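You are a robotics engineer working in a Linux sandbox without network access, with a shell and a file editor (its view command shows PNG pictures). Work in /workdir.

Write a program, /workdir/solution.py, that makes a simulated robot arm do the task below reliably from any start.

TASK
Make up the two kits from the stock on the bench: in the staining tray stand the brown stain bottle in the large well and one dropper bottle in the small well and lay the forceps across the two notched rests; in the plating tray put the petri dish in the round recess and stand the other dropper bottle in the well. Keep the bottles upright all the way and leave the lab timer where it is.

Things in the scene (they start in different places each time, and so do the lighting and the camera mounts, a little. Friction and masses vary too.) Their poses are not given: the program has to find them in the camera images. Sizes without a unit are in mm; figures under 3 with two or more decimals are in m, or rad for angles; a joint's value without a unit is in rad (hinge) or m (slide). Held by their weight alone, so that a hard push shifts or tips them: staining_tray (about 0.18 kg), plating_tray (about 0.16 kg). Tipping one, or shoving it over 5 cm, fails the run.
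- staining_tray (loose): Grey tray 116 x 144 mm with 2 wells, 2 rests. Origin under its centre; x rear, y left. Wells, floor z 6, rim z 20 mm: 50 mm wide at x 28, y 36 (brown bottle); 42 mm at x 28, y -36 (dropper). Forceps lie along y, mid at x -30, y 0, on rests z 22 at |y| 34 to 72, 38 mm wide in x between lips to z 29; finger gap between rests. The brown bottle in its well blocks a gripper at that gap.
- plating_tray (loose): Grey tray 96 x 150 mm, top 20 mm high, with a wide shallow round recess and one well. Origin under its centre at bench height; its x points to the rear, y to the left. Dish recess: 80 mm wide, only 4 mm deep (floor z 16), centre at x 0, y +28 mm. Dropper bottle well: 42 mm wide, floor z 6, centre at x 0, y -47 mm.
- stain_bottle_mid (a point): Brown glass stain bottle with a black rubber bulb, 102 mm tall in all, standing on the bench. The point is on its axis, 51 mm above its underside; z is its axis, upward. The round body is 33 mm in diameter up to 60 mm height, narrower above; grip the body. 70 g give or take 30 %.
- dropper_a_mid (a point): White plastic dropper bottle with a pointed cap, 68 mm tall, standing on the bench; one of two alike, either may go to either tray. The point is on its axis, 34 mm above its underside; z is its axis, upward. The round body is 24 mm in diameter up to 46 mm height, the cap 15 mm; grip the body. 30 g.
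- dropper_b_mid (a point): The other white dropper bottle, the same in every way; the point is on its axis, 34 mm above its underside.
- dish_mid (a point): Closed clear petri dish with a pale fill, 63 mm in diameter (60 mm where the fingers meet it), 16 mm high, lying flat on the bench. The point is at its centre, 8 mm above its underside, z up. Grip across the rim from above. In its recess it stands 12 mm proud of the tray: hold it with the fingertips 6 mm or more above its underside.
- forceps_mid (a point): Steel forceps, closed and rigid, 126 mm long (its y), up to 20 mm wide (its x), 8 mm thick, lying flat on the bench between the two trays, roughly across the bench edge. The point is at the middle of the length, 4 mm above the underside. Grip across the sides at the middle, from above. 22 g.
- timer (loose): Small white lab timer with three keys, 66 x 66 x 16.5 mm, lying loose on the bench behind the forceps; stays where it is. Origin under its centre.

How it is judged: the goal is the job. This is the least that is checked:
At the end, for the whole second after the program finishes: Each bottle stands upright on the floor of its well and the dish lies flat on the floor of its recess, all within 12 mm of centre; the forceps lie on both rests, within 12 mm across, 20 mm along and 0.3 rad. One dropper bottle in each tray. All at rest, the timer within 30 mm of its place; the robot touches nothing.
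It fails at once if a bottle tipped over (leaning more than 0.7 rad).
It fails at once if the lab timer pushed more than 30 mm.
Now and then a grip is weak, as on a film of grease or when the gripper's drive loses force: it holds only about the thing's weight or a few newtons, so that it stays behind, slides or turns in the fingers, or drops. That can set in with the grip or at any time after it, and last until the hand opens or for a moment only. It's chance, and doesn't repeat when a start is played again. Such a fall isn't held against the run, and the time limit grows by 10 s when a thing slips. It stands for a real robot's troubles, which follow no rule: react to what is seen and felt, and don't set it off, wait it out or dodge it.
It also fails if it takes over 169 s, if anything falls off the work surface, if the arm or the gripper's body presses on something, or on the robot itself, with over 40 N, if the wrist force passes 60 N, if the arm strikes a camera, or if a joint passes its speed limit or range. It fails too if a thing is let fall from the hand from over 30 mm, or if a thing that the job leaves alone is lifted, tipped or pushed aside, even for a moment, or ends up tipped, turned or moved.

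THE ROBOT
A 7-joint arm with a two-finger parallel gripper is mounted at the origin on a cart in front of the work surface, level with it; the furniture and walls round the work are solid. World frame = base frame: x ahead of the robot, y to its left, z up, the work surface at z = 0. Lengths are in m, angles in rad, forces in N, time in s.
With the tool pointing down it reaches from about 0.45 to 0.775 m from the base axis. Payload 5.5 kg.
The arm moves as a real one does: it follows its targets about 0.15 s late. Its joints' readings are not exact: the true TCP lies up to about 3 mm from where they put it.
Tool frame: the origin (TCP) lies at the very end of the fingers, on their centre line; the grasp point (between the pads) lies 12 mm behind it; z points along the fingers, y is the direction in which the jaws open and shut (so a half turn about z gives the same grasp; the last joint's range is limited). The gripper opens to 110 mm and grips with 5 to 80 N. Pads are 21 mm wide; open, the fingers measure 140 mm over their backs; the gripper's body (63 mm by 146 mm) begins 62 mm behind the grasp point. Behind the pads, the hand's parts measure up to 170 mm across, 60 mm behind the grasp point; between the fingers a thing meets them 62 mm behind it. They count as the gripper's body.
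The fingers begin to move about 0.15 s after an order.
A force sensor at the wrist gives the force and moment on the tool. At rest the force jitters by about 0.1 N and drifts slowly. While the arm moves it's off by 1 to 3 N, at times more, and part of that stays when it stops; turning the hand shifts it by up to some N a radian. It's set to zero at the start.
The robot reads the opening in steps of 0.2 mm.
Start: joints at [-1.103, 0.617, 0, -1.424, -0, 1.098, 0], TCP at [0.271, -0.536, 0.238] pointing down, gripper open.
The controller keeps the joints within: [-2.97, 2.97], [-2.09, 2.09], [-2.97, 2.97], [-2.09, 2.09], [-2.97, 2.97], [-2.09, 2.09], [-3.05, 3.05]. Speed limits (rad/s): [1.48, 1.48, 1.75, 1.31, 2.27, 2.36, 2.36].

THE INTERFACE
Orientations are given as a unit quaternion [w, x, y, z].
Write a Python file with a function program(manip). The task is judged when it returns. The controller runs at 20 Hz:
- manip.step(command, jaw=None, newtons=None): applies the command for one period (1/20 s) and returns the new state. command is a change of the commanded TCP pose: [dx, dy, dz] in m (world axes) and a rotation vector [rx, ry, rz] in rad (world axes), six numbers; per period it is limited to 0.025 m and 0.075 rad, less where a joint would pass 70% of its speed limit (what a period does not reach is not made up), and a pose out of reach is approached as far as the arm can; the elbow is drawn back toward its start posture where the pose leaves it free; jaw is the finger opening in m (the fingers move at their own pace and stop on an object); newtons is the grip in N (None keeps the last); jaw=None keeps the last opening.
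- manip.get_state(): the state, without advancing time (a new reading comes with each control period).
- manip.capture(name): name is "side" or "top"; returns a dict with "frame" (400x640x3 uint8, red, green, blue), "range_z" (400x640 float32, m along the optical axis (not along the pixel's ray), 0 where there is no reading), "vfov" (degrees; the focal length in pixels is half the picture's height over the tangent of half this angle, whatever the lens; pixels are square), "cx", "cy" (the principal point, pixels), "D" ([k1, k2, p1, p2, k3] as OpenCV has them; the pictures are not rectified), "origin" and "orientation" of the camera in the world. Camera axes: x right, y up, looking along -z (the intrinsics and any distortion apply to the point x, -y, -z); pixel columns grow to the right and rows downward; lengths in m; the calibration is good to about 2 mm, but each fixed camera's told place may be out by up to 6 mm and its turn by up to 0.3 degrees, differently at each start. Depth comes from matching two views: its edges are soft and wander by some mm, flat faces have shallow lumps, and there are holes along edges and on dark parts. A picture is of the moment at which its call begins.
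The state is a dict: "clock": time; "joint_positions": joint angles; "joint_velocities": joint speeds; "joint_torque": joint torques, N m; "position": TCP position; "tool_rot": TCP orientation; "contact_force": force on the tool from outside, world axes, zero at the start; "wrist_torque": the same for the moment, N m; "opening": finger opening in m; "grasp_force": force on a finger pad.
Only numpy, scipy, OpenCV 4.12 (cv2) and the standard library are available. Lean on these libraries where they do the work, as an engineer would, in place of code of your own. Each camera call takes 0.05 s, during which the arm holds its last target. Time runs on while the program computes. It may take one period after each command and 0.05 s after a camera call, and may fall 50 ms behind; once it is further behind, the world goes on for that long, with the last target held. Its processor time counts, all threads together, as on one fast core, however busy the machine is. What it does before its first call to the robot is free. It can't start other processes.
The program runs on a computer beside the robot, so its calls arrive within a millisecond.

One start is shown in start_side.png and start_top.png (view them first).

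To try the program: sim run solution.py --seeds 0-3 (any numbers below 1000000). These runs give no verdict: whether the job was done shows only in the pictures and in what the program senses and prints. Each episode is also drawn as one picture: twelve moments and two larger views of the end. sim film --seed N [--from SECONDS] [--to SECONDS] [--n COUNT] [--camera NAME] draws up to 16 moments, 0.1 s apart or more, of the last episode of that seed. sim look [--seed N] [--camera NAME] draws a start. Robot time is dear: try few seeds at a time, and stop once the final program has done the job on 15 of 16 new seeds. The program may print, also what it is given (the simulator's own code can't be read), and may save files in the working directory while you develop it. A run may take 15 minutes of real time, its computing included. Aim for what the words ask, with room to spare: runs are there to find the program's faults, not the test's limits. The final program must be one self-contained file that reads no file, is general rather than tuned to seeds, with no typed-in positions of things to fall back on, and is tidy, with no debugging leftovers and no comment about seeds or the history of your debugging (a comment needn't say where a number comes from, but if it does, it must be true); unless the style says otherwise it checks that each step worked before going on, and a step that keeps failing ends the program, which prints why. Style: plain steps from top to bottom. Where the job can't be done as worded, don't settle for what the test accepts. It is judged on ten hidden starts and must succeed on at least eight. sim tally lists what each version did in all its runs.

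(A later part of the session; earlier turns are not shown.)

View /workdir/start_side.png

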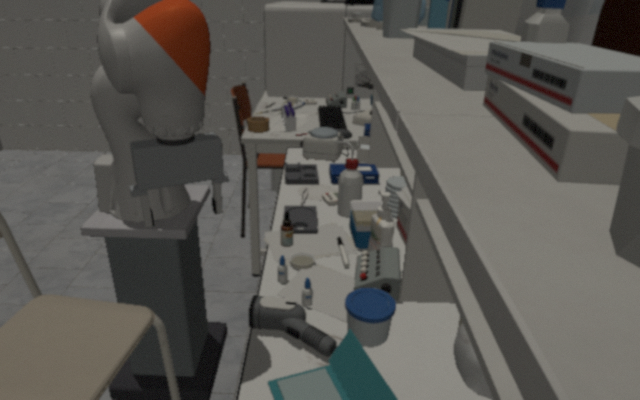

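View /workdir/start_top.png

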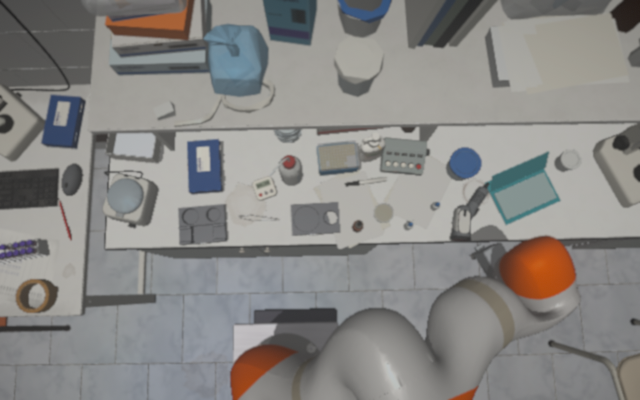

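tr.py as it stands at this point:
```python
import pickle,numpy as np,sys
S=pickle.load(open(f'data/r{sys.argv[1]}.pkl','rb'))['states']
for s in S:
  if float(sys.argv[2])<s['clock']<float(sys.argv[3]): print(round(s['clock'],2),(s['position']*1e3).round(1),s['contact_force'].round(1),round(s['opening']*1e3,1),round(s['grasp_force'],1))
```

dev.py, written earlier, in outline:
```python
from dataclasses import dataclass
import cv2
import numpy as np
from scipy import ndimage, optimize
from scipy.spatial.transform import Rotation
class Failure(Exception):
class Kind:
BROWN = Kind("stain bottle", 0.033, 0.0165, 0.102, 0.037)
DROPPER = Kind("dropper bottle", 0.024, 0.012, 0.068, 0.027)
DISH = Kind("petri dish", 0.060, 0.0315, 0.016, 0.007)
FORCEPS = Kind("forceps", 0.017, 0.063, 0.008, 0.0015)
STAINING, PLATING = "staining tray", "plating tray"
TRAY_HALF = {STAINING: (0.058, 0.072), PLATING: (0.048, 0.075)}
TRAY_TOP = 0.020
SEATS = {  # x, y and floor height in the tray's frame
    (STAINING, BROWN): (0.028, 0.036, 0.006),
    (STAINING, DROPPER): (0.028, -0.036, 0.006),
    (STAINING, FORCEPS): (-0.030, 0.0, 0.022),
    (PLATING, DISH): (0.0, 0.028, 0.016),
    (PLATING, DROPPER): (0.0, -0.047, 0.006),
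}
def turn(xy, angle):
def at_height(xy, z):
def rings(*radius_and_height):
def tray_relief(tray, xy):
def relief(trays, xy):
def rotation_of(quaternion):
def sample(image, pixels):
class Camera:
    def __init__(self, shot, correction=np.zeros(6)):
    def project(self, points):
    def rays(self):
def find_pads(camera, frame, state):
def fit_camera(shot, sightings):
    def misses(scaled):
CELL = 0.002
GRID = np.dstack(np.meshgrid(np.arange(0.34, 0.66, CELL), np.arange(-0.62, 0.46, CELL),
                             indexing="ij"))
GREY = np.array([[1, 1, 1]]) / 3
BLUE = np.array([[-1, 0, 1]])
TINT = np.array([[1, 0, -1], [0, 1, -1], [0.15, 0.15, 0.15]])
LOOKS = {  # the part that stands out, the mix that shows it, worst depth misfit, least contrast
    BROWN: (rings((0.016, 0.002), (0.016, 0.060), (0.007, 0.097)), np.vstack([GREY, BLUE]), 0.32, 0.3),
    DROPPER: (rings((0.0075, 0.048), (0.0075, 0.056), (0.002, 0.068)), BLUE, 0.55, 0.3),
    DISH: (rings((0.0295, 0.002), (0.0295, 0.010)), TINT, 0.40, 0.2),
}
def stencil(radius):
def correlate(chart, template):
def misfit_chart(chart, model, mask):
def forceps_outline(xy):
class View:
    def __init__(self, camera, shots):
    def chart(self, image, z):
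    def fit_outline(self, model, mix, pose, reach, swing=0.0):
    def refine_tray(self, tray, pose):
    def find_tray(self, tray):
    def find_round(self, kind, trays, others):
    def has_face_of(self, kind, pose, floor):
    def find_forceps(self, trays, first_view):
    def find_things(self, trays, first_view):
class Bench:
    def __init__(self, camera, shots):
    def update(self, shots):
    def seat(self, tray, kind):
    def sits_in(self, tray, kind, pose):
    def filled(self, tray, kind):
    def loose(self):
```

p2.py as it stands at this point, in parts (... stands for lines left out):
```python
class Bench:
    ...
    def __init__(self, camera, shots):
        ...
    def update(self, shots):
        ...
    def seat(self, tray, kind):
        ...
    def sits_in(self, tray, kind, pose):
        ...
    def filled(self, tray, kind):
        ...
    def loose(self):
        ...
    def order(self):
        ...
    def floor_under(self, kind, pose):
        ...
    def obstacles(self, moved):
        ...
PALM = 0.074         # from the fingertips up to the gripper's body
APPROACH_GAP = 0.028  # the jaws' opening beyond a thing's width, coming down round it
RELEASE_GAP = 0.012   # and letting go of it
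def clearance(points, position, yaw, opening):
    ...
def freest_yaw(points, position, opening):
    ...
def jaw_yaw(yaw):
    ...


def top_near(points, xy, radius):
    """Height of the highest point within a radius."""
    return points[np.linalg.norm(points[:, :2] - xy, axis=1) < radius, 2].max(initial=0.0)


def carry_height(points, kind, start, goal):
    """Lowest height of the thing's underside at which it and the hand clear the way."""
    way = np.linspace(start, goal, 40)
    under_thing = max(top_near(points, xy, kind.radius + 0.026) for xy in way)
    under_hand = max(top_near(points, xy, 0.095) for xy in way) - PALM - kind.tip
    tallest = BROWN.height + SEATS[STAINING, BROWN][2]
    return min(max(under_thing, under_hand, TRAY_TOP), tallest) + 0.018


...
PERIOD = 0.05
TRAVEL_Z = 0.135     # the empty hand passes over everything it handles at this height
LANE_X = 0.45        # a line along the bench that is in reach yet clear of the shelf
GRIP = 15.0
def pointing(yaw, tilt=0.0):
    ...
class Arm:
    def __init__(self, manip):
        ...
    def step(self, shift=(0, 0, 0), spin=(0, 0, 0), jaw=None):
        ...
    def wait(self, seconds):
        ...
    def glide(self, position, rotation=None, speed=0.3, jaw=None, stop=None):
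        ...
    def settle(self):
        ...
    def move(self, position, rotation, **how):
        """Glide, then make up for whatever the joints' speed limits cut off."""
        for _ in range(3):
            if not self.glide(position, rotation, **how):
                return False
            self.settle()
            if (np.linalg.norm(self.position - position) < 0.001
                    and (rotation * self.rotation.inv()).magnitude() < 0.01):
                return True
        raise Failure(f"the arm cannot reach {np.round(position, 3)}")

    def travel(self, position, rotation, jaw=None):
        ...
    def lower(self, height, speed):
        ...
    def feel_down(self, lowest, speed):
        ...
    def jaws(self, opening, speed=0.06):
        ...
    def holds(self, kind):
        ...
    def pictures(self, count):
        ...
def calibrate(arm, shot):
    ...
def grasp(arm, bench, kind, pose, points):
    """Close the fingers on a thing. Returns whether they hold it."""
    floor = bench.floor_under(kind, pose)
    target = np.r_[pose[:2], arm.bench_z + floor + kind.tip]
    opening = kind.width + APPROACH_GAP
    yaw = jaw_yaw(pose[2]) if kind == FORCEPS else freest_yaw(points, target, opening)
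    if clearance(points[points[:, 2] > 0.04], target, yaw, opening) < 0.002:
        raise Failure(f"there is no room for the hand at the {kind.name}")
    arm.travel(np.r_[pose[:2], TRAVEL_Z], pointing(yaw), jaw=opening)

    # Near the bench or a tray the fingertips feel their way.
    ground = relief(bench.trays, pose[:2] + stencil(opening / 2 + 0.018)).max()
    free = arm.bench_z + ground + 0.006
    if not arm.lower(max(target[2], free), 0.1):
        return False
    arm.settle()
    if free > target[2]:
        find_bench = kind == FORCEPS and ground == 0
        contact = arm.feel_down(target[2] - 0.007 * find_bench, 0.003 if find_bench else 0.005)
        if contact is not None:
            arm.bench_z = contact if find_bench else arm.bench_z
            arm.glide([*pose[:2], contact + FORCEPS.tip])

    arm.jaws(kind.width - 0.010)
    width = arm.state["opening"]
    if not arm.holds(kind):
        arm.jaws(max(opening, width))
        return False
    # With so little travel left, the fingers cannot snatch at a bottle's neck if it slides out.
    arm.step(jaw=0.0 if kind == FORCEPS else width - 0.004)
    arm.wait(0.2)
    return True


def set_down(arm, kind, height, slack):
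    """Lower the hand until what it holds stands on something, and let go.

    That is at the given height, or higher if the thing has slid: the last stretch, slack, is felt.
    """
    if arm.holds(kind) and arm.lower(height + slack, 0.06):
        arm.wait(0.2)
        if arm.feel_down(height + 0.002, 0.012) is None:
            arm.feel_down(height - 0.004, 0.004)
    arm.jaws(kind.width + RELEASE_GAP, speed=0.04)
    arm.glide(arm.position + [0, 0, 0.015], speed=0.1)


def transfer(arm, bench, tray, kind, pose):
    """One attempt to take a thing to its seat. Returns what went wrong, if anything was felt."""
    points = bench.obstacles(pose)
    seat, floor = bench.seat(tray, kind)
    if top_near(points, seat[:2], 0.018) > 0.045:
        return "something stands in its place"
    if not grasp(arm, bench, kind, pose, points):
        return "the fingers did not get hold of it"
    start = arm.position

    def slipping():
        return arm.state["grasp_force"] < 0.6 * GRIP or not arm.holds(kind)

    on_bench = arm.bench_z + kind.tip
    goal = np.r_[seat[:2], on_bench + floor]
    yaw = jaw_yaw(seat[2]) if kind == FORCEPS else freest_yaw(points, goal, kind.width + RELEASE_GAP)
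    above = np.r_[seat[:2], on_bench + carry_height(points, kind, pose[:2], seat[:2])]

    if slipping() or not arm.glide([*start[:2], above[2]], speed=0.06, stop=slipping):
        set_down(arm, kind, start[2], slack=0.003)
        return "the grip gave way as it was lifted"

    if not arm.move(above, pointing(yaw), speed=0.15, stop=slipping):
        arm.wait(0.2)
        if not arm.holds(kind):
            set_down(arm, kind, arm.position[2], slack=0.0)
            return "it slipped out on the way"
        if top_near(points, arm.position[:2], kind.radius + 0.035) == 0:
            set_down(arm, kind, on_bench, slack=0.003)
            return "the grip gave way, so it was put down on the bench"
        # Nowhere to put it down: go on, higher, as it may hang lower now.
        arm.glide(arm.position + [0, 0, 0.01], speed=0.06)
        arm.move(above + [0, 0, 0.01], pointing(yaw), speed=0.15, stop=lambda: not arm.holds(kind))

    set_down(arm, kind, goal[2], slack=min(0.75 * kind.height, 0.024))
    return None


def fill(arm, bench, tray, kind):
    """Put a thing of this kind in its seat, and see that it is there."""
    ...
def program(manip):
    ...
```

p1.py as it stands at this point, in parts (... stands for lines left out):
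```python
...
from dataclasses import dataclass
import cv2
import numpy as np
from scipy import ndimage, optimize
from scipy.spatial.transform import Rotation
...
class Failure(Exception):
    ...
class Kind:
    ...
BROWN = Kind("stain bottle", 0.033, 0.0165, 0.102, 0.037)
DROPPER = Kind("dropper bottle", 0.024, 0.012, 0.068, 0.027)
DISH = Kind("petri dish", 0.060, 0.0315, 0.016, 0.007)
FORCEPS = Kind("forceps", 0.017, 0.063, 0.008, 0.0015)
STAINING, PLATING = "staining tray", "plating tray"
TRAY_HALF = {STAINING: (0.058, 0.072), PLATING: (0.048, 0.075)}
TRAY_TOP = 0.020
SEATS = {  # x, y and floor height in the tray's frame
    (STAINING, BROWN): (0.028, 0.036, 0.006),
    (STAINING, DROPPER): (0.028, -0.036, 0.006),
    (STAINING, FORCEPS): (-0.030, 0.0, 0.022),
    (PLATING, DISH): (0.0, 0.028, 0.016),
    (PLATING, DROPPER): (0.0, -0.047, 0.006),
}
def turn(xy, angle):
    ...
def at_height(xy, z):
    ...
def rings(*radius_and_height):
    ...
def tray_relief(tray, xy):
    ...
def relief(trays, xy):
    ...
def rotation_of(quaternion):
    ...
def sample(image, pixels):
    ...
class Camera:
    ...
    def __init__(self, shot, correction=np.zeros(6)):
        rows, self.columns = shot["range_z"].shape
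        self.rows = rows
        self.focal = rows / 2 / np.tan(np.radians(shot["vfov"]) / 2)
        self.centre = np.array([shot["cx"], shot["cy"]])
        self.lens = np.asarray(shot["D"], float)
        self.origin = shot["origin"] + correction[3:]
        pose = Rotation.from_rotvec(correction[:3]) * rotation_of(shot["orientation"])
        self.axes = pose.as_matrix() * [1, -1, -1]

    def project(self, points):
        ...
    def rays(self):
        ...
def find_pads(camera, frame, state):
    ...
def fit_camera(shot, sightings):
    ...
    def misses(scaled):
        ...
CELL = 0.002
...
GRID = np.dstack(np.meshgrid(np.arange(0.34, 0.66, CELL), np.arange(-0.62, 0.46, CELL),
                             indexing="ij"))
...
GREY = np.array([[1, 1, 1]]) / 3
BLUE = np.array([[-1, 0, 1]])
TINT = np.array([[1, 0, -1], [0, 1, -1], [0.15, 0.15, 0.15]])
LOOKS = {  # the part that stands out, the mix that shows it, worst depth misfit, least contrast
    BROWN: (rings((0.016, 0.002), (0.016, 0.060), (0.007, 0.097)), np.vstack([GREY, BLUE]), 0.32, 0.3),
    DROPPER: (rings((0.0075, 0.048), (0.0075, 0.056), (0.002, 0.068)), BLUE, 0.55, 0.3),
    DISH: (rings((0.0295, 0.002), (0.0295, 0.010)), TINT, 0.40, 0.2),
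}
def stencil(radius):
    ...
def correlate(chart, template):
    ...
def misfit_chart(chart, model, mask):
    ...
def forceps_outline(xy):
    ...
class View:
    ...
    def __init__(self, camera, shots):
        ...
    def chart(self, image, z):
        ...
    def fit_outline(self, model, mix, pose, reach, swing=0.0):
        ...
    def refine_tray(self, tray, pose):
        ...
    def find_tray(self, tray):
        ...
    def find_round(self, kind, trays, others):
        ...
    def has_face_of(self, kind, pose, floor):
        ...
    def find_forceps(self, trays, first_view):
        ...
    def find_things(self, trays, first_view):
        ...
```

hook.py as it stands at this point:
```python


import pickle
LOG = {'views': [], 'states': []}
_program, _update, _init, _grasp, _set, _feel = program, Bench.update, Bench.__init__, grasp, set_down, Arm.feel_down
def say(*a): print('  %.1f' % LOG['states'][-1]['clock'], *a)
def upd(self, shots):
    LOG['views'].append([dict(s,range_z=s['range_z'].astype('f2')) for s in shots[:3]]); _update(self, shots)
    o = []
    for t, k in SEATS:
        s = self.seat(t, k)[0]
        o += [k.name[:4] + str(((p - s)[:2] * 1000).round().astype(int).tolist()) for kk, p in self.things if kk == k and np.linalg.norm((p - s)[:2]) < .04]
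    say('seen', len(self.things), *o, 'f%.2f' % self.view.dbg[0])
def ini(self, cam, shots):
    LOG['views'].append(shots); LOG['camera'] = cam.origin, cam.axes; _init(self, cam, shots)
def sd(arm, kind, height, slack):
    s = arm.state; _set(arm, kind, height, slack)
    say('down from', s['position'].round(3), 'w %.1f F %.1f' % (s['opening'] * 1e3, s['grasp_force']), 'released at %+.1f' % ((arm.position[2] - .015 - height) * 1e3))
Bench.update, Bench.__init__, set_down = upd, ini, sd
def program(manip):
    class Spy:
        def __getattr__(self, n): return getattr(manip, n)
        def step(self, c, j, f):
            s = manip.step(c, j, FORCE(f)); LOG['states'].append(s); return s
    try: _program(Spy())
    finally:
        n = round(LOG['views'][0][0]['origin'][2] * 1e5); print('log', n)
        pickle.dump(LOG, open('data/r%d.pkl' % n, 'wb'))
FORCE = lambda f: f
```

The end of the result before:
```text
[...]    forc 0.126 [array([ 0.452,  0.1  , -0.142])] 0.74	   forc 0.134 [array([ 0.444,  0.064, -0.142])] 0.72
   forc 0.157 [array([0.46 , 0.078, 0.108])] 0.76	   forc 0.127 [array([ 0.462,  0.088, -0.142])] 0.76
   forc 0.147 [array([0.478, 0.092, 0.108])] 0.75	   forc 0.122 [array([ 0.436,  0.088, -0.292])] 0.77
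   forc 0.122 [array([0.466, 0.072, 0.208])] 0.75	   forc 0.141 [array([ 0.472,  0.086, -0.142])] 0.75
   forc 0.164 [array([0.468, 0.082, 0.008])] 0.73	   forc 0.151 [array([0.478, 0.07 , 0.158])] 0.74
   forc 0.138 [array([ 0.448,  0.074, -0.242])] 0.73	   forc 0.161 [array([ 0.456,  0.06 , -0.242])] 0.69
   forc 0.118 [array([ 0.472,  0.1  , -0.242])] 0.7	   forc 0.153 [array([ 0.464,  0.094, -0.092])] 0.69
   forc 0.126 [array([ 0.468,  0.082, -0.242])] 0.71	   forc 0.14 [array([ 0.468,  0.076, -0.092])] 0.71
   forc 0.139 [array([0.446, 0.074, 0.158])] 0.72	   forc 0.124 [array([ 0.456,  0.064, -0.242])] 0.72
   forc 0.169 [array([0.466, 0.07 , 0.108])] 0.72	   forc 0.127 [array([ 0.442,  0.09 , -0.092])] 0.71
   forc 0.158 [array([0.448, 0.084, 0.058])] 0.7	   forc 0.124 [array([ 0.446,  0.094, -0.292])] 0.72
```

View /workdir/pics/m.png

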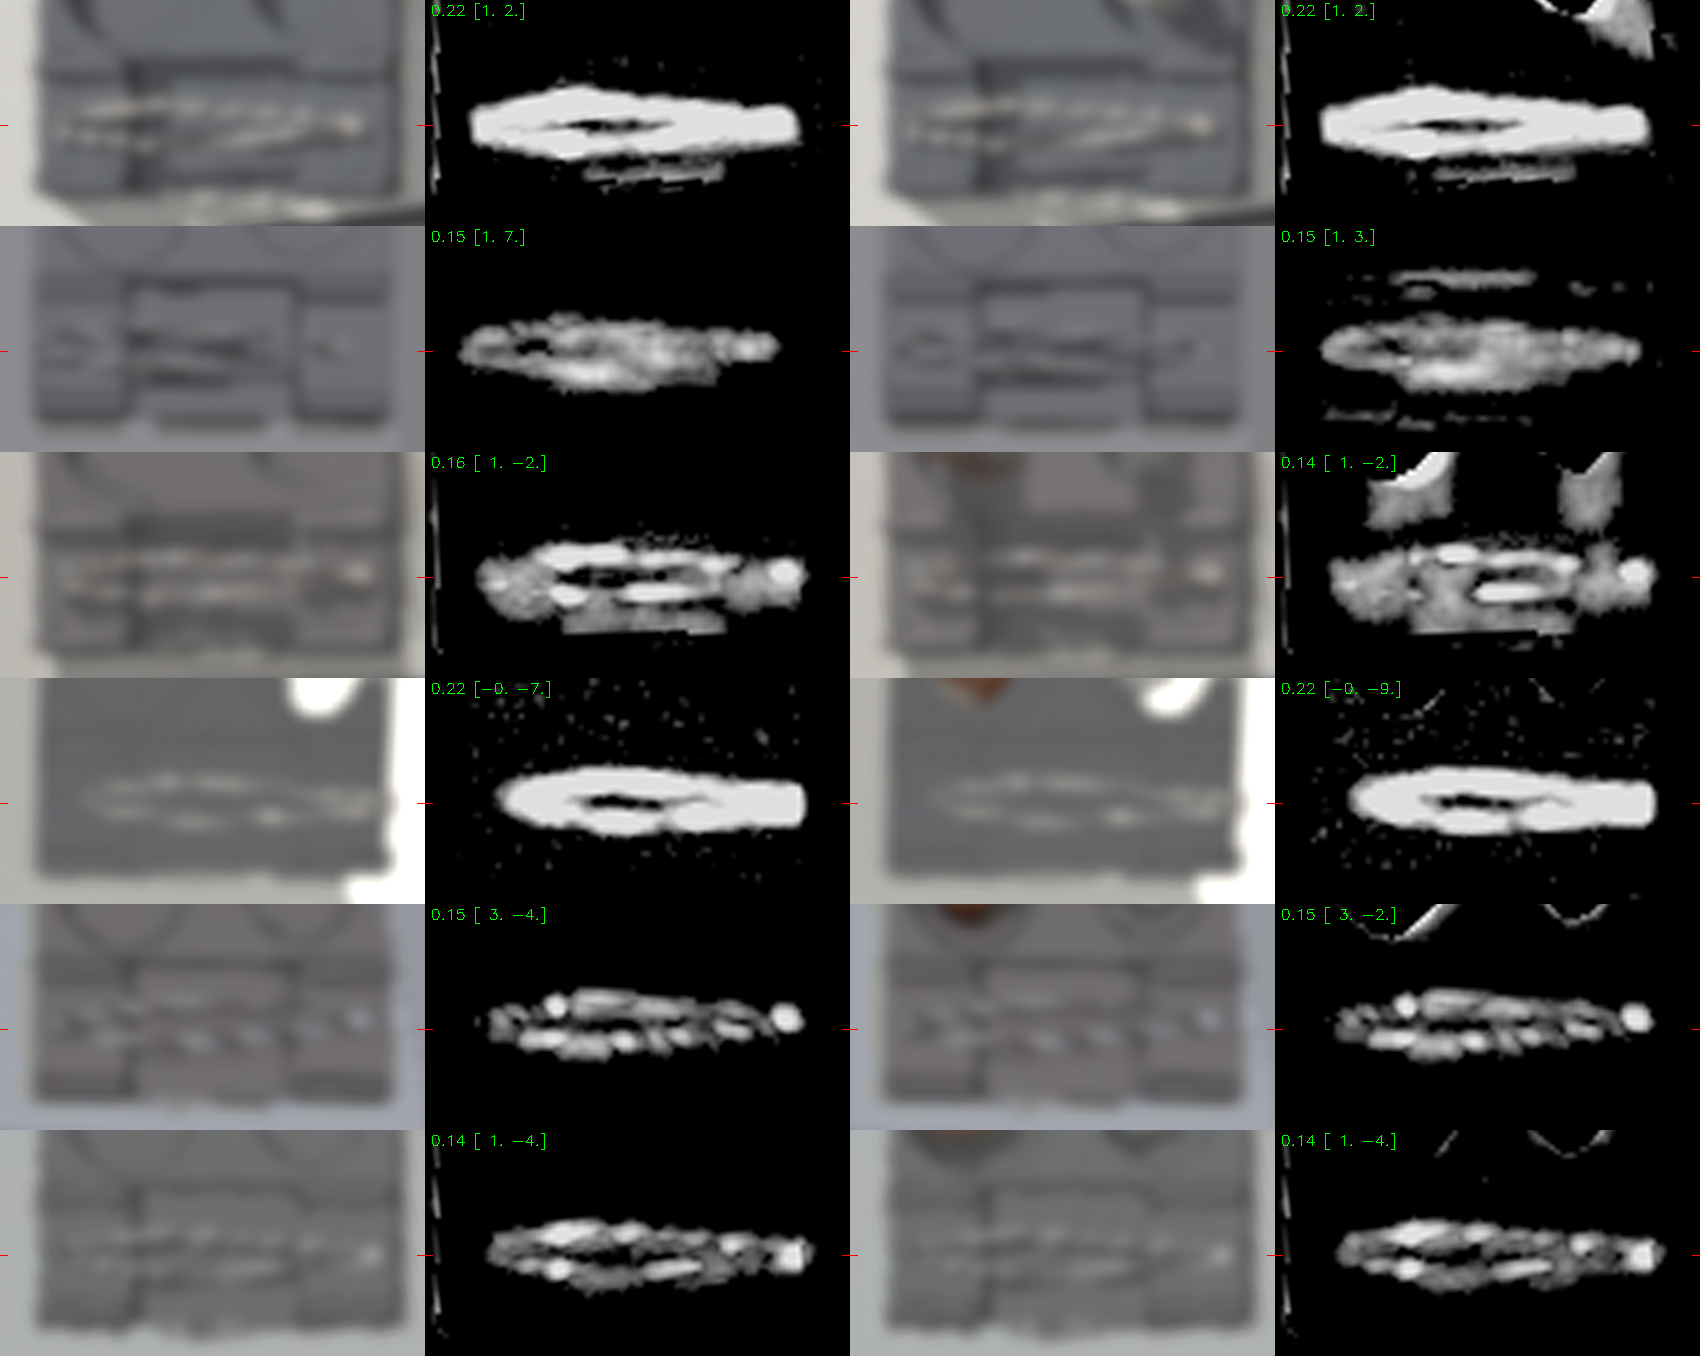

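```bash
cd /workdir; sim run dev.py --seeds 100-107 | grep -v "^    The .* is in the"
```

```text
seed 100: ran (116.82 s, 3.37 s of it while the program computed)
  peaks (forces smoothed over 0.04 s; joint_speed as a share of its limit): {'wrist_N': 13.32, 'joint_speed': 0.53}
  printed:
      27.9 down from [0.437 0.252 0.049] w 16.5 F 14.9 released at -0.8
      32.9 seen 5 forc[1, 4] f0.17
      48.8 down from [0.49  0.21  0.074] w 23.5 F 15.0 released at -0.7
      53.4 seen 5 drop[2, 3] forc[1, 4] f0.17
      67.7 down from [ 0.468 -0.053  0.046] w 59.5 F 15.0 released at -0.6
      71.6 seen 5 drop[2, 3] forc[1, 4] petr[-1, 4] f0.17
      90.9 down from [0.499 0.281 0.129] w 32.0 F 15.0 released at -0.6
      95.8 seen 5 stai[-1, 0] drop[2, 3] forc[1, 4] petr[0, 4] f0.17
      111.2 down from [ 0.476 -0.127  0.065] w 23.5 F 15.0 released at -0.6
      114.8 seen 5 stai[-2, -1] drop[2, 3] forc[1, 4] petr[0, 4] drop[3, 1] f0.17
    Both kits are made up.
    log 147697
seed 101: ran (120.47 s, 3.42 s of it while the program computed)
  peaks (forces smoothed over 0.04 s; joint_speed as a share of its limit): {'wrist_N': 15.5, 'joint_speed': 0.53}
  printed:
      26.9 down from [ 0.43  -0.065  0.049] w 15.2 F 14.9 released at -0.8
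      30.8 seen 5 forc[2, 5] f0.19
      46.6 down from [0.469 0.193 0.074] w 23.5 F 15.0 released at -0.7
      51.2 seen 5 forc[2, 5] drop[1, 3] f0.19
      67.5 down from [ 0.487 -0.028  0.084] w 32.0 F 15.0 released at -0.6
      72.3 seen 5 stai[3, 2] forc[2, 7] drop[1, 3] f0.19
      88.7 down from [ 0.489 -0.1    0.074] w 23.5 F 15.0 released at -0.6
      93.3 seen 5 stai[3, 2] drop[3, 1] forc[2, 5] drop[1, 4] f0.20
      113.5 down from [0.472 0.268 0.133] w 59.5 F 15.0 released at -0.6
      118.4 seen 5 stai[3, 2] drop[3, 1] forc[2, 5] petr[0, -2] drop[1, 3] f0.20
    Both kits are made up.
    log 149273
seed 102: ran (116.98 s, 3.48 s of it while the program computed)
  peaks (forces smoothed over 0.04 s; joint_speed as a share of its limit): {'wrist_N': 18.43, 'joint_speed': 0.53}
  printed:
      27.6 down from [0.423 0.249 0.049] w 16.6 F 14.9 released at -0.8
      32.4 seen 5 forc[-1, 1] f0.18
      47.6 down from [ 0.464 -0.058  0.094] w 59.5 F 15.0 released at -0.8
      51.4 seen 5 forc[-1, 1] petr[-1, 1] f0.18
      68.9 down from [0.482 0.283 0.087] w 31.9 F 15.0 released at -0.6
      73.8 seen 5 stai[-1, 3] forc[-1, 1] petr[-1, 0] f0.18
      91.4 down from [0.479 0.211 0.077] w 23.5 F 15.0 released at -0.6
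      96.0 seen 5 stai[-1, 3] drop[1, 4] forc[-1, 1] petr[-1, 1] f0.18
      111.4 down from [ 0.466 -0.133  0.065] w 23.5 F 15.0 released at -0.6
      114.9 seen 5 stai[-1, 3] drop[1, 4] forc[-1, 1] petr[-1, 0] drop[2, 1] f0.18
    Both kits are made up.
    log 148622
seed 103: ran (122.25 s, 3.5 s of it while the program computed)
  peaks (forces smoothed over 0.04 s; joint_speed as a share of its limit): {'wrist_N': 18.13, 'joint_speed': 0.52}
  printed:
      27.1 down from [ 0.441 -0.102  0.049] w 16.8 F 14.9 released at -0.8
      31.7 seen 5 forc[3, -2] f0.17
      53.7 down from [0.457 0.262 0.054] w 59.5 F 15.0 released at -0.8
      58.6 seen 5 forc[3, -2] petr[0, 1] f0.17
      75.6 down from [0.46  0.186 0.074] w 23.5 F 15.0 released at -0.6
      80.2 seen 5 forc[3, -2] petr[0, 1] drop[2, 3] f0.17
      96.7 down from [ 0.495 -0.061  0.084] w 31.9 F 15.0 released at -0.6
      101.4 seen 5 stai[3, 1] forc[3, -2] petr[0, 1] drop[2, 3] f0.17
      116.5 down from [ 0.503 -0.133  0.074] w 23.5 F 15.0 released at -0.6
      120.2 seen 5 stai[3, 1] drop[4, 0] forc[3, -2] petr[1, 1] drop[2, 3] f0.17
    Both kits are made up.
    log 148108
seed 104: ran (116.22 s, 3.52 s of it while the program computed)
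  peaks (forces smoothed over 0.04 s; joint_speed as a share of its limit): {'wrist_N': 15.15, 'joint_speed': 0.53}
  printed:
      28.1 down from [0.438 0.256 0.049] w 16.6 F 14.9 released at -0.8
      33.0 seen 5 forc[0, 0] f0.21
      49.6 down from [0.499 0.286 0.084] w 32.2 F 15.0 released at -0.6
      54.4 seen 5 stai[-2, -1] forc[0, 0] f0.21
      68.9 down from [ 0.46  -0.045  0.045] w 59.5 F 15.0 released at -0.6
      72.8 seen 5 stai[-2, -1] forc[0, 0] petr[0, 0] f0.21
      90.4 down from [0.492 0.215 0.077] w 23.5 F 15.0 released at -0.6
      95.1 seen 5 stai[-2, -1] drop[1, 3] forc[0, 0] petr[0, 0] f0.21
      110.5 down from [ 0.459 -0.12   0.065] w 23.5 F 15.0 released at -0.6
      114.1 seen 5 stai[-2, -1] drop[1, 3] forc[0, 0] petr[0, 0] drop[3, -1] f0.21
    Both kits are made up.
    log 145418
seed 105: ran (129.96 s, 3.96 s of it while the program computed)
  peaks (forces smoothed over 0.04 s; joint_speed as a share of its limit): {'wrist_N': 15.9, 'joint_speed': 0.53}
  printed:
      27.7 down from [0.434 0.265 0.049] w 17.0 F 14.9 released at -0.8
      32.6 seen 5 forc[0, 1] f0.14
      42.7 down from [ 0.448 -0.228  0.028] w 23.7 F 6.0 released at -4.0
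      46.0 seen 5 forc[0, 1] f0.14
    The dropper bottle is not yet in the staining tray: the grip gave way as it was lifted.
      62.0 down from [0.492 0.229 0.074] w 23.5 F 15.0 released at -0.8
      66.8 seen 5 drop[1, 4] forc[0, 1] f0.14
      80.9 down from [ 0.46  -0.067  0.045] w 59.5 F 15.0 released at -0.7
      84.8 seen 5 drop[1, 4] forc[0, 1] petr[2, 1] f0.14
      99.5 down from [ 0.462 -0.142  0.065] w 23.5 F 15.0 released at -0.6
      103.1 seen 5 drop[1, 4] forc[0, 1] petr[1, 0] drop[2, 2] f0.14
      123.0 down from [0.492 0.301 0.129] w 32.2 F 15.0 released at -0.6
      127.9 seen 5 stai[-2, -3] drop[1, 4] forc[0, 1] petr[1, 1] drop[2, 2] f0.14
    Both kits are made up.
    log 148102
seed 106: ran (136.56 s, 3.91 s of it while the program computed)
  peaks (forces smoothed over 0.04 s; joint_speed as a share of its limit): {'wrist_N': 13.48, 'joint_speed': 0.52}
  printed:
      28.3 down from [ 0.443 -0.098  0.049] w 15.0 F 14.9 released at -0.8
      33.0 seen 5 forc[1, 8] f0.21
      48.0 down from [ 0.501 -0.062  0.084] w 32.0 F 15.0 released at -0.7
      52.7 seen 5 stai[3, 0] forc[3, 6] f0.21
      71.1 down from [0.476 0.253 0.133] w 59.5 F 15.0 released at -0.8
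      76.0 seen 5 stai[3, 1] forc[1, 8] petr[3, -1] f0.21
      96.8 down from [0.47  0.178 0.153] w 23.5 F 15.0 released at -0.6
      101.3 seen 5 stai[3, 1] forc[1, 8] petr[3, -1] drop[2, 0] f0.21
      111.8 down from [ 0.481 -0.467  0.029] w 23.7 F 6.3 released at -4.0
      115.2 seen 5 stai[3, 0] forc[1, 8] petr[3, -2] drop[2, 0] f0.21
    The dropper bottle is not yet in the staining tray: the grip gave way as it was lifted.
      130.9 down from [ 0.501 -0.134  0.074] w 23.5 F 15.0 released at -0.6
      134.5 seen 5 stai[3, 0] drop[3, -2] forc[1, 8] petr[3, -2] drop[2, 0] f0.21
    Both kits are made up.
    log 146073
seed 107: ran (118.22 s, 3.52 s of it while the program computed)
  peaks (forces smoothed over 0.04 s; joint_speed as a share of its limit): {'wrist_N': 14.41, 'joint_speed': 0.52}
  printed:
      27.1 down from [0.434 0.242 0.049] w 16.8 F 14.9 released at -0.8
      31.9 seen 5 forc[0, 1] f0.14
      48.8 down from [0.493 0.21  0.074] w 23.5 F 15.0 released at -0.8
      53.4 seen 5 drop[1, 2] forc[0, 1] f0.14
      67.8 down from [ 0.469 -0.148  0.065] w 23.5 F 15.0 released at -0.6
      71.3 seen 5 drop[1, 3] forc[0, 1] drop[2, 2] f0.14
      90.6 down from [0.489 0.282 0.129] w 32.2 F 15.0 released at -0.6
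      95.5 seen 5 stai[-2, -3] drop[1, 3] forc[0, 1] drop[1, 2] f0.14
      112.3 down from [ 0.458 -0.073  0.099] w 59.5 F 15.0 released at -0.6
      116.1 seen 5 stai[-2, -3] drop[1, 2] forc[0, 1] petr[1, 0] drop[1, 2] f0.14
    Both kits are made up.
    log 147617
seed 100 drawn, picture: /workdir/pics/film_52_100.png
seed 101 drawn, picture: /workdir/pics/film_52_101.png
seed 102 drawn, picture: /workdir/pics/film_52_102.png
seed 103 drawn, picture: /workdir/pics/film_52_103.png
seed 104 drawn, picture: /workdir/pics/film_52_104.png
seed 105 drawn, picture: /workdir/pics/film_52_105.png
seed 106 drawn, picture: /workdir/pics/film_52_106.png
seed 107 drawn, picture: /workdir/pics/film_52_107.png
8 run
```

View /workdir/pics/film_52_106.png

```bash
cd /workdir; sim tally; python3 tr.py 148108 32 50 | awk 'NR%8==0'; python3 - <<'E'
import pickle,glob,numpy as np
for f in sorted(glob.glob('data/r*.pkl')):
    try: S=pickle.load(open(f,'rb'))['states']
    except Exception: continue
    q=np.array([s['joint_positions'] for s in S]); F=np.array([s['contact_force'] for s in S]); p=np.array([s['position'] for s in S])
    hi=(p[:,2]>.055); print(f,abs(q).max(0).round(2),np.linalg.norm(F[hi],axis=1).max().round(1), np.linalg.norm(F[:,:2],axis=1).max().round(1))
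E
```

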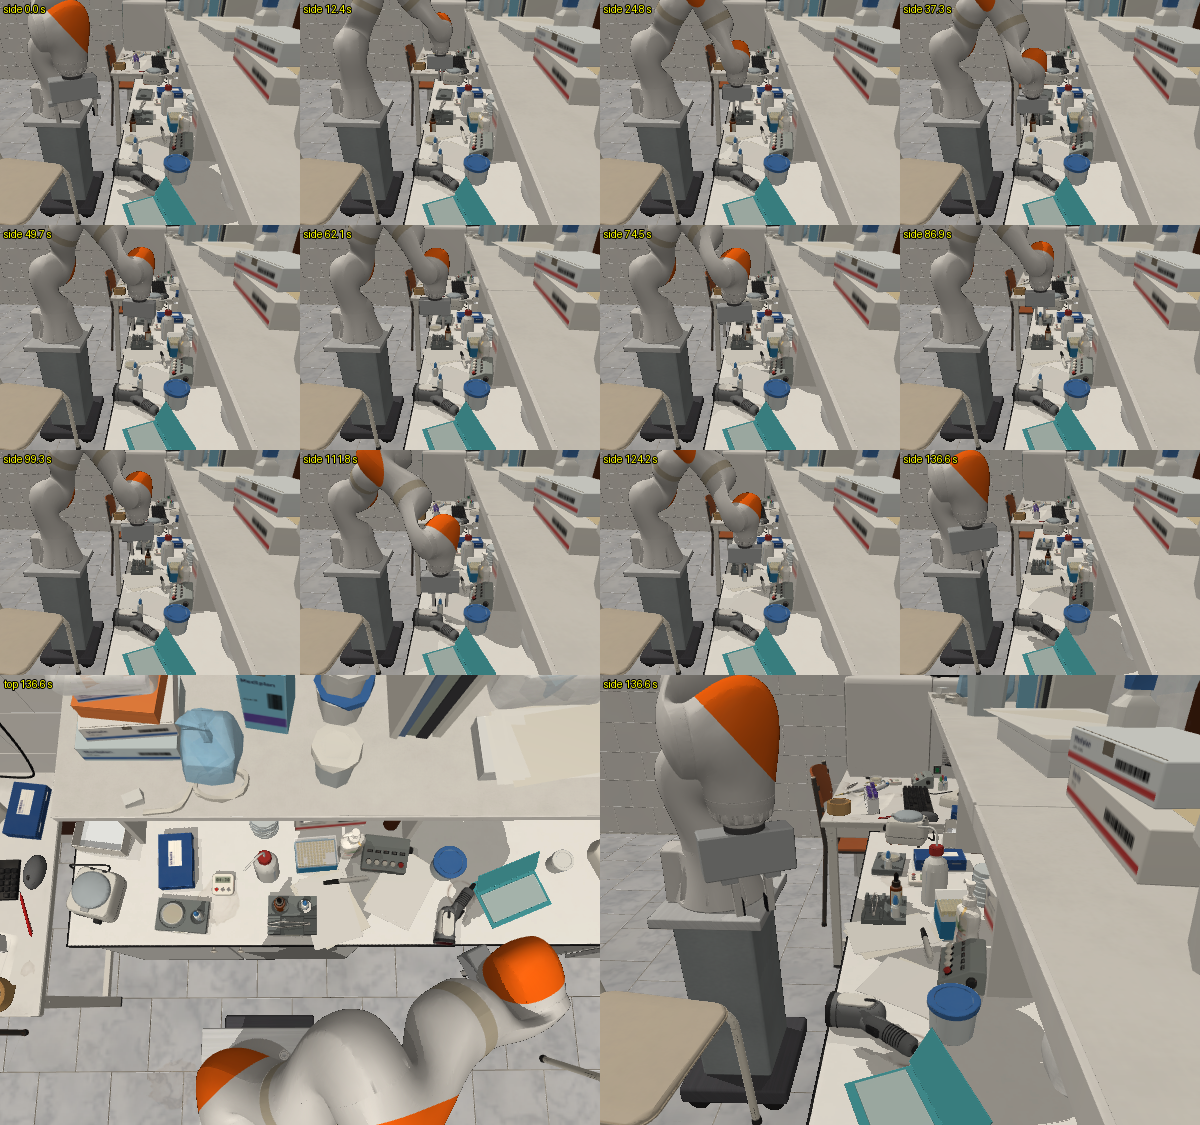

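```text
version 1, grab.py: 6 runs, on seeds 0-5; peak wrist force 0 N, highest fall 0 mm, largest shift of a thing to be left alone 0 mm
version 2, ex.py: 2 runs, on seeds 11,20; peak wrist force 2 N, highest fall 0 mm, largest shift of a thing to be left alone 0 mm
version 3, ex.py: 7 runs, on seeds 12-17,20; peak wrist force 3 N, highest fall 0 mm, largest shift of a thing to be left alone 0 mm
version 4, grab.py: 20 runs, on seeds 30-49; peak wrist force 0 N, highest fall 0 mm, largest shift of a thing to be left alone 0 mm
version 5, dev.py: 1 runs, on seeds 11; peak wrist force 32 N, highest fall 0 mm, largest shift of a thing to be left alone 0 mm
version 6, dev.py: 4 runs, on seeds 20-23; peak wrist force 61 N, highest fall 9 mm, largest shift of a thing to be left alone 0 mm
version 7, dev.py: 4 runs, on seeds 22-25; peak wrist force 15 N, highest fall 0 mm, largest shift of a thing to be left alone 0 mm
version 8, dev.py: 8 runs, on seeds 100-107; peak wrist force 18 N, highest fall 0 mm, largest shift of a thing to be left alone 0 mm
The program as it stands hasn't run.
32.83 [ 283.  -515.4  230.6] [-0.8 -0.1  0.5] 86.2 0.0
33.23 [ 339.4 -423.3  199.8] [-1.1  1.5 -0.4] 88.0 0.0
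33.63 [ 398.8 -325.4  167. ] [-1.3  0.1  1. ] 88.0 0.0
34.03 [ 450.3 -239.8  138.5] [ 1.9  1.7 -0.9] 88.0 0.0
34.43 [ 456.3 -229.4  135. ] [ 0.   0.2 -0.2] 88.0 0.0
34.83 [ 456.5 -229.4  126.7] [ 0.3 -0.4  1.3] 88.0 0.0
35.23 [ 456.4 -229.4   89.2] [ 0.6  0.3 -0.6] 88.0 0.0
35.63 [ 456.4 -229.3   49.7] [ 0.6  0.5 -0.6] 88.0 0.0
36.03 [ 456.4 -229.3   35.3] [ 0.2  0.3 -0.4] 88.0 0.0
36.43 [ 456.4 -229.3   34.1] [ 0.   0.4 -0.3] 88.0 0.0
36.83 [ 456.4 -229.3   32.1] [-0.5  0.2 -0.4] 88.0 0.0
37.23 [ 456.4 -229.3   30.1] [ 0.1  0.1 -0.1] 88.0 0.0
37.63 [ 456.4 -229.3   28.1] [ 0.2  0.1 -0.3] 88.0 0.0
38.03 [ 456.4 -229.3   26.1] [ 0.1  0.2 -0.1] 88.0 0.0
38.43 [ 456.4 -229.3   24.1] [ 0.   0.3 -0.1] 88.0 0.0
38.83 [ 456.4 -229.3   22.1] [-0.   0.3  0. ] 88.0 0.0
39.23 [ 456.4 -229.3   20.1] [ 0.1  0.2 -0.4] 88.0 0.0
39.63 [ 456.4 -229.3   18.1] [-0.1  0.2 -0.2] 88.0 0.0
40.03 [ 456.4 -229.3   16.1] [ 0.2  0.3 -0.3] 88.0 0.0
40.43 [ 456.4 -229.3   14.1] [ 0.1  0.  -0.4] 88.0 0.0
40.83 [ 456.4 -229.3   12.1] [ 0.2  0.1 -0.4] 88.0 0.0
41.23 [ 456.4 -229.3   10.1] [ 0.2  0.1 -0.4] 88.0 0.0
41.63 [ 456.4 -229.3    8.1] [ 0.2  0.1 -0.6] 88.0 0.0
42.03 [ 456.4 -229.3    7.1] [ 0.1  0.2 -0.3] 88.0 0.0
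42.43 [ 456.4 -229.3    7.1] [ 0.   0.2 -0.2] 69.0 0.0
42.83 [ 456.4 -229.3    7.1] [ 0.1  0.3 -0.3] 59.5 15.0
43.23 [ 456.4 -229.3    7.1] [ 0.2  0.2 -0.4] 59.5 15.0
43.63 [ 456.4 -229.3   16.8] [ 0.8  0.  -0.7] 59.5 15.0
44.03 [ 456.4 -229.3   39.9] [ 0.3  0.4 -0.5] 59.5 15.0
44.43 [ 456.4 -229.3   53.7] [ 0.2 -0.1 -0.2] 59.5 15.0
44.83 [ 456.5 -204.7   54.1] [ 0.6 -0.2 -0.9] 59.5 15.0
45.23 [ 456.7 -146.1   54.1] [-0.  -0.4  0.2] 59.5 15.0
45.63 [456.8 -86.7  54.1] [-0.4  0.7  0.5] 59.5 15.0
46.03 [456.9 -27.2  54.1] [-0.   0.3 -1.2] 59.5 15.0
46.43 [457.   32.3  54.1] [0.5 0.2 0.2] 59.5 15.0
46.83 [457.1  91.8  54.1] [ 0.7 -0.1 -1.1] 59.5 15.0
47.23 [457.2 151.2  54.1] [ 0.4 -0.1 -0. ] 59.5 15.0
47.63 [457.3 210.7  54.1] [-0.7  1.1 -0.2] 59.5 15.0
48.03 [457.2 258.   54.1] [-0.1  1.  -0.5] 59.5 15.0
48.43 [457.2 261.5  54.1] [ 0.2  0.1 -0.6] 59.5 15.0
48.83 [457.2 261.5  54.1] [ 0.   0.  -0.4] 59.5 15.0
49.23 [457.3 261.5  54.1] [ 0.   0.1 -0.7] 59.5 15.0
49.63 [457.3 261.5  51.3] [-0.5  0.3 -0.7] 59.5 15.0
data/r145418.pkl [1.12 1.13 0.51 1.98 0.73 1.72 2.18] 4.0 3.7
data/r145946.pkl [1.12 1.13 0.51 2.01 0.73 1.72 2.21] 4.3 7.9
data/r146073.pkl [1.18 1.13 0.51 1.97 0.73 1.72 2.09] 3.9 3.9
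data/r146722.pkl [1.12 1.13 0.51 2.04 0.73 1.72 1.76] 4.2 4.2
data/r147617.pkl [1.12 1.13 0.51 1.99 0.73 1.72 2.11] 3.8 3.7
data/r147697.pkl [1.12 1.13 0.51 1.99 0.73 1.72 2.2 ] 3.6 3.5
data/r148102.pkl [1.13 1.13 0.51 1.99 0.73 1.72 2.13] 4.1 3.9
data/r148108.pkl [1.17 1.13 0.51 2.   0.73 1.72 2.09] 3.8 3.5
data/r148224.pkl [1.12 1.13 0.51 2.   0.73 1.72 2.08] 4.1 4.0
data/r148561.pkl [1.17 1.13 0.51 2.01 0.73 1.72 2.11] 3.8 3.6
data/r148622.pkl [1.12 1.13 0.51 2.01 0.73 1.72 2.13] 4.5 4.7
data/r149273.pkl [1.13 1.13 0.51 2.02 0.73 1.72 2.1 ] 3.7 3.6
data/r149531.pkl [1.15 1.13 0.51 2.01 0.73 1.72 2.11] 4.0 3.8
data/r149573.pkl [1.17 1.13 0.51 1.98 0.73 1.72 2.19] 3.8 3.8
```

```bash
cd /workdir; cat > t6.py <<'E'
import pickle,glob
from dev import *
for f in sorted(glob.glob('data/r*.pkl')):
    try: d=pickle.load(open(f,'rb'))
    except Exception: continue
    c=Camera(d['views'][0][0]); c.origin,c.axes=d['camera']
    v=View(c,d['views'][0]); P=v.points; P=P[(P[:,2]>.06)&(P[:,0]>.54)&(P[:,1]>-.45)&(P[:,1]<.38)]
    best=(1,)
    for s in d['states'][280:]:
        R=rotation_of(s['tool_rot']).as_matrix(); yaw=np.arctan2(R[1,1],R[0,1])
        g=clearance(P,s['position'],yaw,.04)
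        if g<best[0]: best=(round(g,3),s['position'].round(3),round(yaw,2))
    W=P[abs(P[:,1])<.1]
    print(f,best,[(z,W[(W[:,2]>z)][:,0].min().round(3)) for z in(.06,.12,.15,.18) if (W[:,2]>z).any()],W[:,2].max().round(3))
E
python3 t6.py
```

```text
data/r145418.pkl (np.float64(0.022), array([0.488, 0.006, 0.084]), np.float64(0.0)) [(0.06, np.float64(0.574)), (0.12, np.float64(0.579)), (0.15, np.float64(0.595)), (0.18, np.float64(0.602))] 0.186
data/r145946.pkl (np.float64(0.027), array([ 0.458, -0.04 ,  0.022]), np.float64(0.0)) [(0.06, np.float64(0.569)), (0.12, np.float64(0.575)), (0.15, np.float64(0.591)), (0.18, np.float64(0.605))] 0.187
data/r146073.pkl (np.float64(0.034), array([ 0.501, -0.062,  0.043]), np.float64(-0.65)) [(0.06, np.float64(0.574)), (0.12, np.float64(0.584)), (0.15, np.float64(0.591)), (0.18, np.float64(0.606))] 0.19
data/r146722.pkl (np.float64(0.042), array([0.455, 0.026, 0.049]), np.float64(-0.03)) [(0.06, np.float64(0.573)), (0.12, np.float64(0.579)), (0.15, np.float64(0.59)), (0.18, np.float64(0.603))] 0.298
data/r147617.pkl (np.float64(0.015), array([0.487, 0.002, 0.074]), np.float64(0.0)) [(0.06, np.float64(0.572)), (0.12, np.float64(0.575)), (0.15, np.float64(0.588)), (0.18, np.float64(0.604))] 0.296
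data/r147697.pkl (np.float64(0.024), array([ 0.468, -0.053,  0.026]), np.float64(0.13)) [(0.06, np.float64(0.574)), (0.12, np.float64(0.581)), (0.15, np.float64(0.591)), (0.18, np.float64(0.603))] 0.193
data/r148102.pkl (np.float64(0.029), array([ 0.461, -0.067,  0.029]), np.float64(-0.0)) [(0.06, np.float64(0.572)), (0.12, np.float64(0.579)), (0.15, np.float64(0.592)), (0.18, np.float64(0.602))] 0.295
data/r148108.pkl (np.float64(0.025), array([ 0.495, -0.061,  0.043]), np.float64(-0.52)) [(0.06, np.float64(0.576)), (0.12, np.float64(0.579)), (0.15, np.float64(0.589)), (0.18, np.float64(0.6))] 0.3
data/r148224.pkl (np.float64(0.038), array([0.467, 0.018, 0.074]), np.float64(0.0)) [(0.06, np.float64(0.571)), (0.12, np.float64(0.579)), (0.15, np.float64(0.592)), (0.18, np.float64(0.604))] 0.298
data/r148561.pkl (np.float64(0.03), array([ 0.49 , -0.062,  0.044]), np.float64(-0.52)) [(0.06, np.float64(0.573)), (0.12, np.float64(0.577)), (0.15, np.float64(0.591)), (0.18, np.float64(0.598))] 0.297
data/r148622.pkl (np.float64(0.025), array([ 0.464, -0.058,  0.028]), np.float64(0.26)) [(0.06, np.float64(0.57)), (0.12, np.float64(0.573)), (0.15, np.float64(0.586)), (0.18, np.float64(0.597))] 0.299
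data/r149273.pkl (np.float64(0.028), array([ 0.487, -0.028,  0.044]), np.float64(0.92)) [(0.06, np.float64(0.576)), (0.12, np.float64(0.581)), (0.15, np.float64(0.59)), (0.18, np.float64(0.6))] 0.288
data/r149531.pkl (np.float64(0.021), array([ 0.489, -0.027,  0.053]), np.float64(0.79)) [(0.06, np.float64(0.573)), (0.12, np.float64(0.581)), (0.15, np.float64(0.591)), (0.18, np.float64(0.601))] 0.286
data/r149573.pkl (np.float64(0.033), array([ 0.468, -0.034,  0.026]), np.float64(-0.65)) [(0.06, np.float64(0.575)), (0.12, np.float64(0.582)), (0.15, np.float64(0.593)), (0.18, np.float64(0.602))] 0.296
```

```bash
cd /workdir; python3 - <<'E'
s=open('p2.py').read()
s=s.replace('''def carry_height(points, kind, start, goal):
    """Lowest height of the thing's underside at which it and the hand clear the way."""
    way = np.linspace(start, goal, 40)
''','''def route(points, start, goal):
    """Corners of the way to carry a thing: straight, or bent to the front of anything tall."""
    way = np.linspace(start, goal, 40)
    tall = points[points[:, 2] > 0.115, :2]
    gaps = np.linalg.norm(way[:, None] - tall, axis=-1).min(1, initial=1.0)
    tightest, lack = way[gaps.argmin()], 0.105 - gaps.min()
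    if lack < 0 or np.linalg.norm(way[[0, -1]] - tightest, axis=1).min() < 0.08:
        return np.array([start, goal])
    return np.array([start, tightest - [lack, 0], goal])


def carry_height(points, kind, corners):
    """Lowest height of the thing's underside at which it and the hand clear the way."""
    way = np.linspace(corners[:-1], corners[1:], 30).reshape(-1, 2)
''')
a=s.index("    above = np.r_[seat[:2]"); b=s.index("    set_down(arm, kind, goal[2]")
s=s[:a]+'''    corners = route(points, pose[:2], seat[:2])
    height = on_bench + carry_height(points, kind, corners)

    if slipping() or not arm.glide([*start[:2], height], speed=0.06, stop=slipping):
        set_down(arm, kind, start[2], slack=0.003)
        return "the grip gave way as it was lifted"

    watch = slipping
    for corner in corners[1:]:
        while not arm.move(np.r_[corner, height], pointing(yaw), speed=0.15, stop=watch):
            arm.wait(0.2)
            if not arm.holds(kind):
                let_go(arm, kind)
                return "it slipped out on the way"
            if top_near(points, arm.position[:2], kind.radius + 0.035) == 0:
                set_down(arm, kind, on_bench, slack=0.003)
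                return "the grip gave way, so it was put down on the bench"
            if watch is slipping:
                # Nowhere to put it down: go on, higher, as it may hang lower now.
                height += 0.01
                arm.glide([*arm.position[:2], height], speed=0.06)
                watch = lost

'''+s[b:]
s=s.replace('''    def slipping():
        return arm.state["grasp_force"] < 0.6 * GRIP or not arm.holds(kind)
''','''    def lost():
        return not arm.holds(kind)

    def slipping():
        return lost() or arm.state["grasp_force"] < 0.6 * GRIP
''').replace('''            if not arm.holds(kind):
                let_go''','''            if lost():
                let_go''')
s=s.replace('''    arm.jaws(kind.width + RELEASE_GAP, speed=0.04)
    arm.glide(arm.position + [0, 0, 0.015], speed=0.1)
''','''    let_go(arm, kind)
''').replace('''def set_down(''','''def let_go(arm, kind):
    arm.jaws(kind.width + RELEASE_GAP, speed=0.04)
    arm.glide(arm.position + [0, 0, 0.015], speed=0.1)


def set_down(''')
s=s.replace('''    ground = relief(bench.trays, pose[:2] + stencil(opening / 2 + 0.018)).max()
''','''    swept = stencil(opening / 2 + 0.020)
    swept = swept[abs(swept[..., 1]) < 0.017]
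    ground = relief(bench.trays, pose[:2] + turn(swept, yaw)).max()
''')
s=s.replace('''        for _ in range(3):
            if not self.glide(position, rotation, **how):''','''        for tolerance in (0.001, 0.001, 0.003):
            if not self.glide(position, rotation, **how):''').replace("- position) < 0.001\n","- position) < tolerance\n")
open('p2.py','w').write(s)
s=open('p1.py').read()
s=''.join(l for l in s.splitlines(True) if 'self.dbg' not in l)
s=s.replace('''        rows, self.columns = shot["range_z"].shape
        self.rows = rows
        self.focal = rows''','''        self.rows, self.columns = shot["range_z"].shape
        self.focal = self.rows''')
open('p1.py','w').write(s)
s=open('hook.py').read().replace(", 'f%.2f' % self.view.dbg[0]","")
open('hook.py','w').write(s)
E
cat p1.py p2.py > solution.py; cat solution.py hook.py > dev.py; cat >> dev.py <<'E'
W = {'weak': False, 'todo': [(.024, -.2, -.1), (.024, .05, .08), (.06, -.2, -.1), (.032, .04, .07)]}
def FORCE(f):
    if not LOG['states']: return f
    s = LOG['states'][-1]
    if s['grasp_force'] < .1: W['weak'] = False
    for t in W['todo']:
        if s['grasp_force'] > 10 and abs(s['opening'] - t[0]) < .002 and t[1] < s['position'][1] < t[2] and s['position'][2] > .044:
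            W['weak'] = True; W['todo'].remove(t); say('WEAK', t)
    return 5. if W['weak'] else f
E
sim run dev.py --seeds 107
```

```text
seed 107: ran (153.56 s, 4.51 s of it while the program computed)
  peaks (forces smoothed over 0.04 s; joint_speed as a share of its limit): {'wrist_N': 14.12, 'joint_speed': 0.52}
  printed:
      27.1 down from [0.434 0.242 0.049] w 16.8 F 14.9 released at -0.8
      31.9 seen 5 forc[0, 1]
    The forceps is in the staining tray.
      40.3 WEAK (0.024, -0.2, -0.1)
      51.2 down from [0.493 0.21  0.084] w 23.9 F 5.0 released at -4.0
      55.9 seen 5 drop[1, 3] forc[0, 1]
    The dropper bottle is in the staining tray.
      70.3 down from [ 0.469 -0.148  0.065] w 23.5 F 15.0 released at -0.6
      73.8 seen 5 drop[1, 3] forc[0, 1] drop[2, 2]
    The dropper bottle is in the plating tray.
      84.0 down from [ 0.449 -0.391  0.038] w 31.9 F 3.3 released at -4.0
      87.4 seen 5 drop[1, 3] forc[0, 1] drop[2, 3]
    The stain bottle is not yet in the staining tray: the grip gave way as it was lifted.
      98.4 WEAK (0.032, 0.04, 0.07)
      103.3 down from [0.477 0.082 0.129] w 31.7 F 5.0 released at +0.3
      107.6 seen 5 drop[1, 3] forc[0, 1] drop[1, 2]
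    The stain bottle is not yet in the staining tray: the grip gave way, so it was put down on the bench.
      124.7 down from [0.489 0.282 0.129] w 31.7 F 15.0 released at -0.7
      129.6 seen 5 stai[-2, -1] drop[1, 3] forc[0, 1] drop[2, 2]
    The stain bottle is in the staining tray.
      140.2 WEAK (0.06, -0.2, -0.1)
      147.7 down from [ 0.458 -0.073  0.109] w 59.8 F 5.0 released at -0.6
      151.5 seen 5 stai[-2, -1] drop[1, 3] forc[0, 1] petr[1, 0] drop[1, 3]
    The petri dish is in the plating tray.
    Both kits are made up.
    log 147617
seed 107 drawn, picture: /workdir/pics/film_53_107.png
1 run
```

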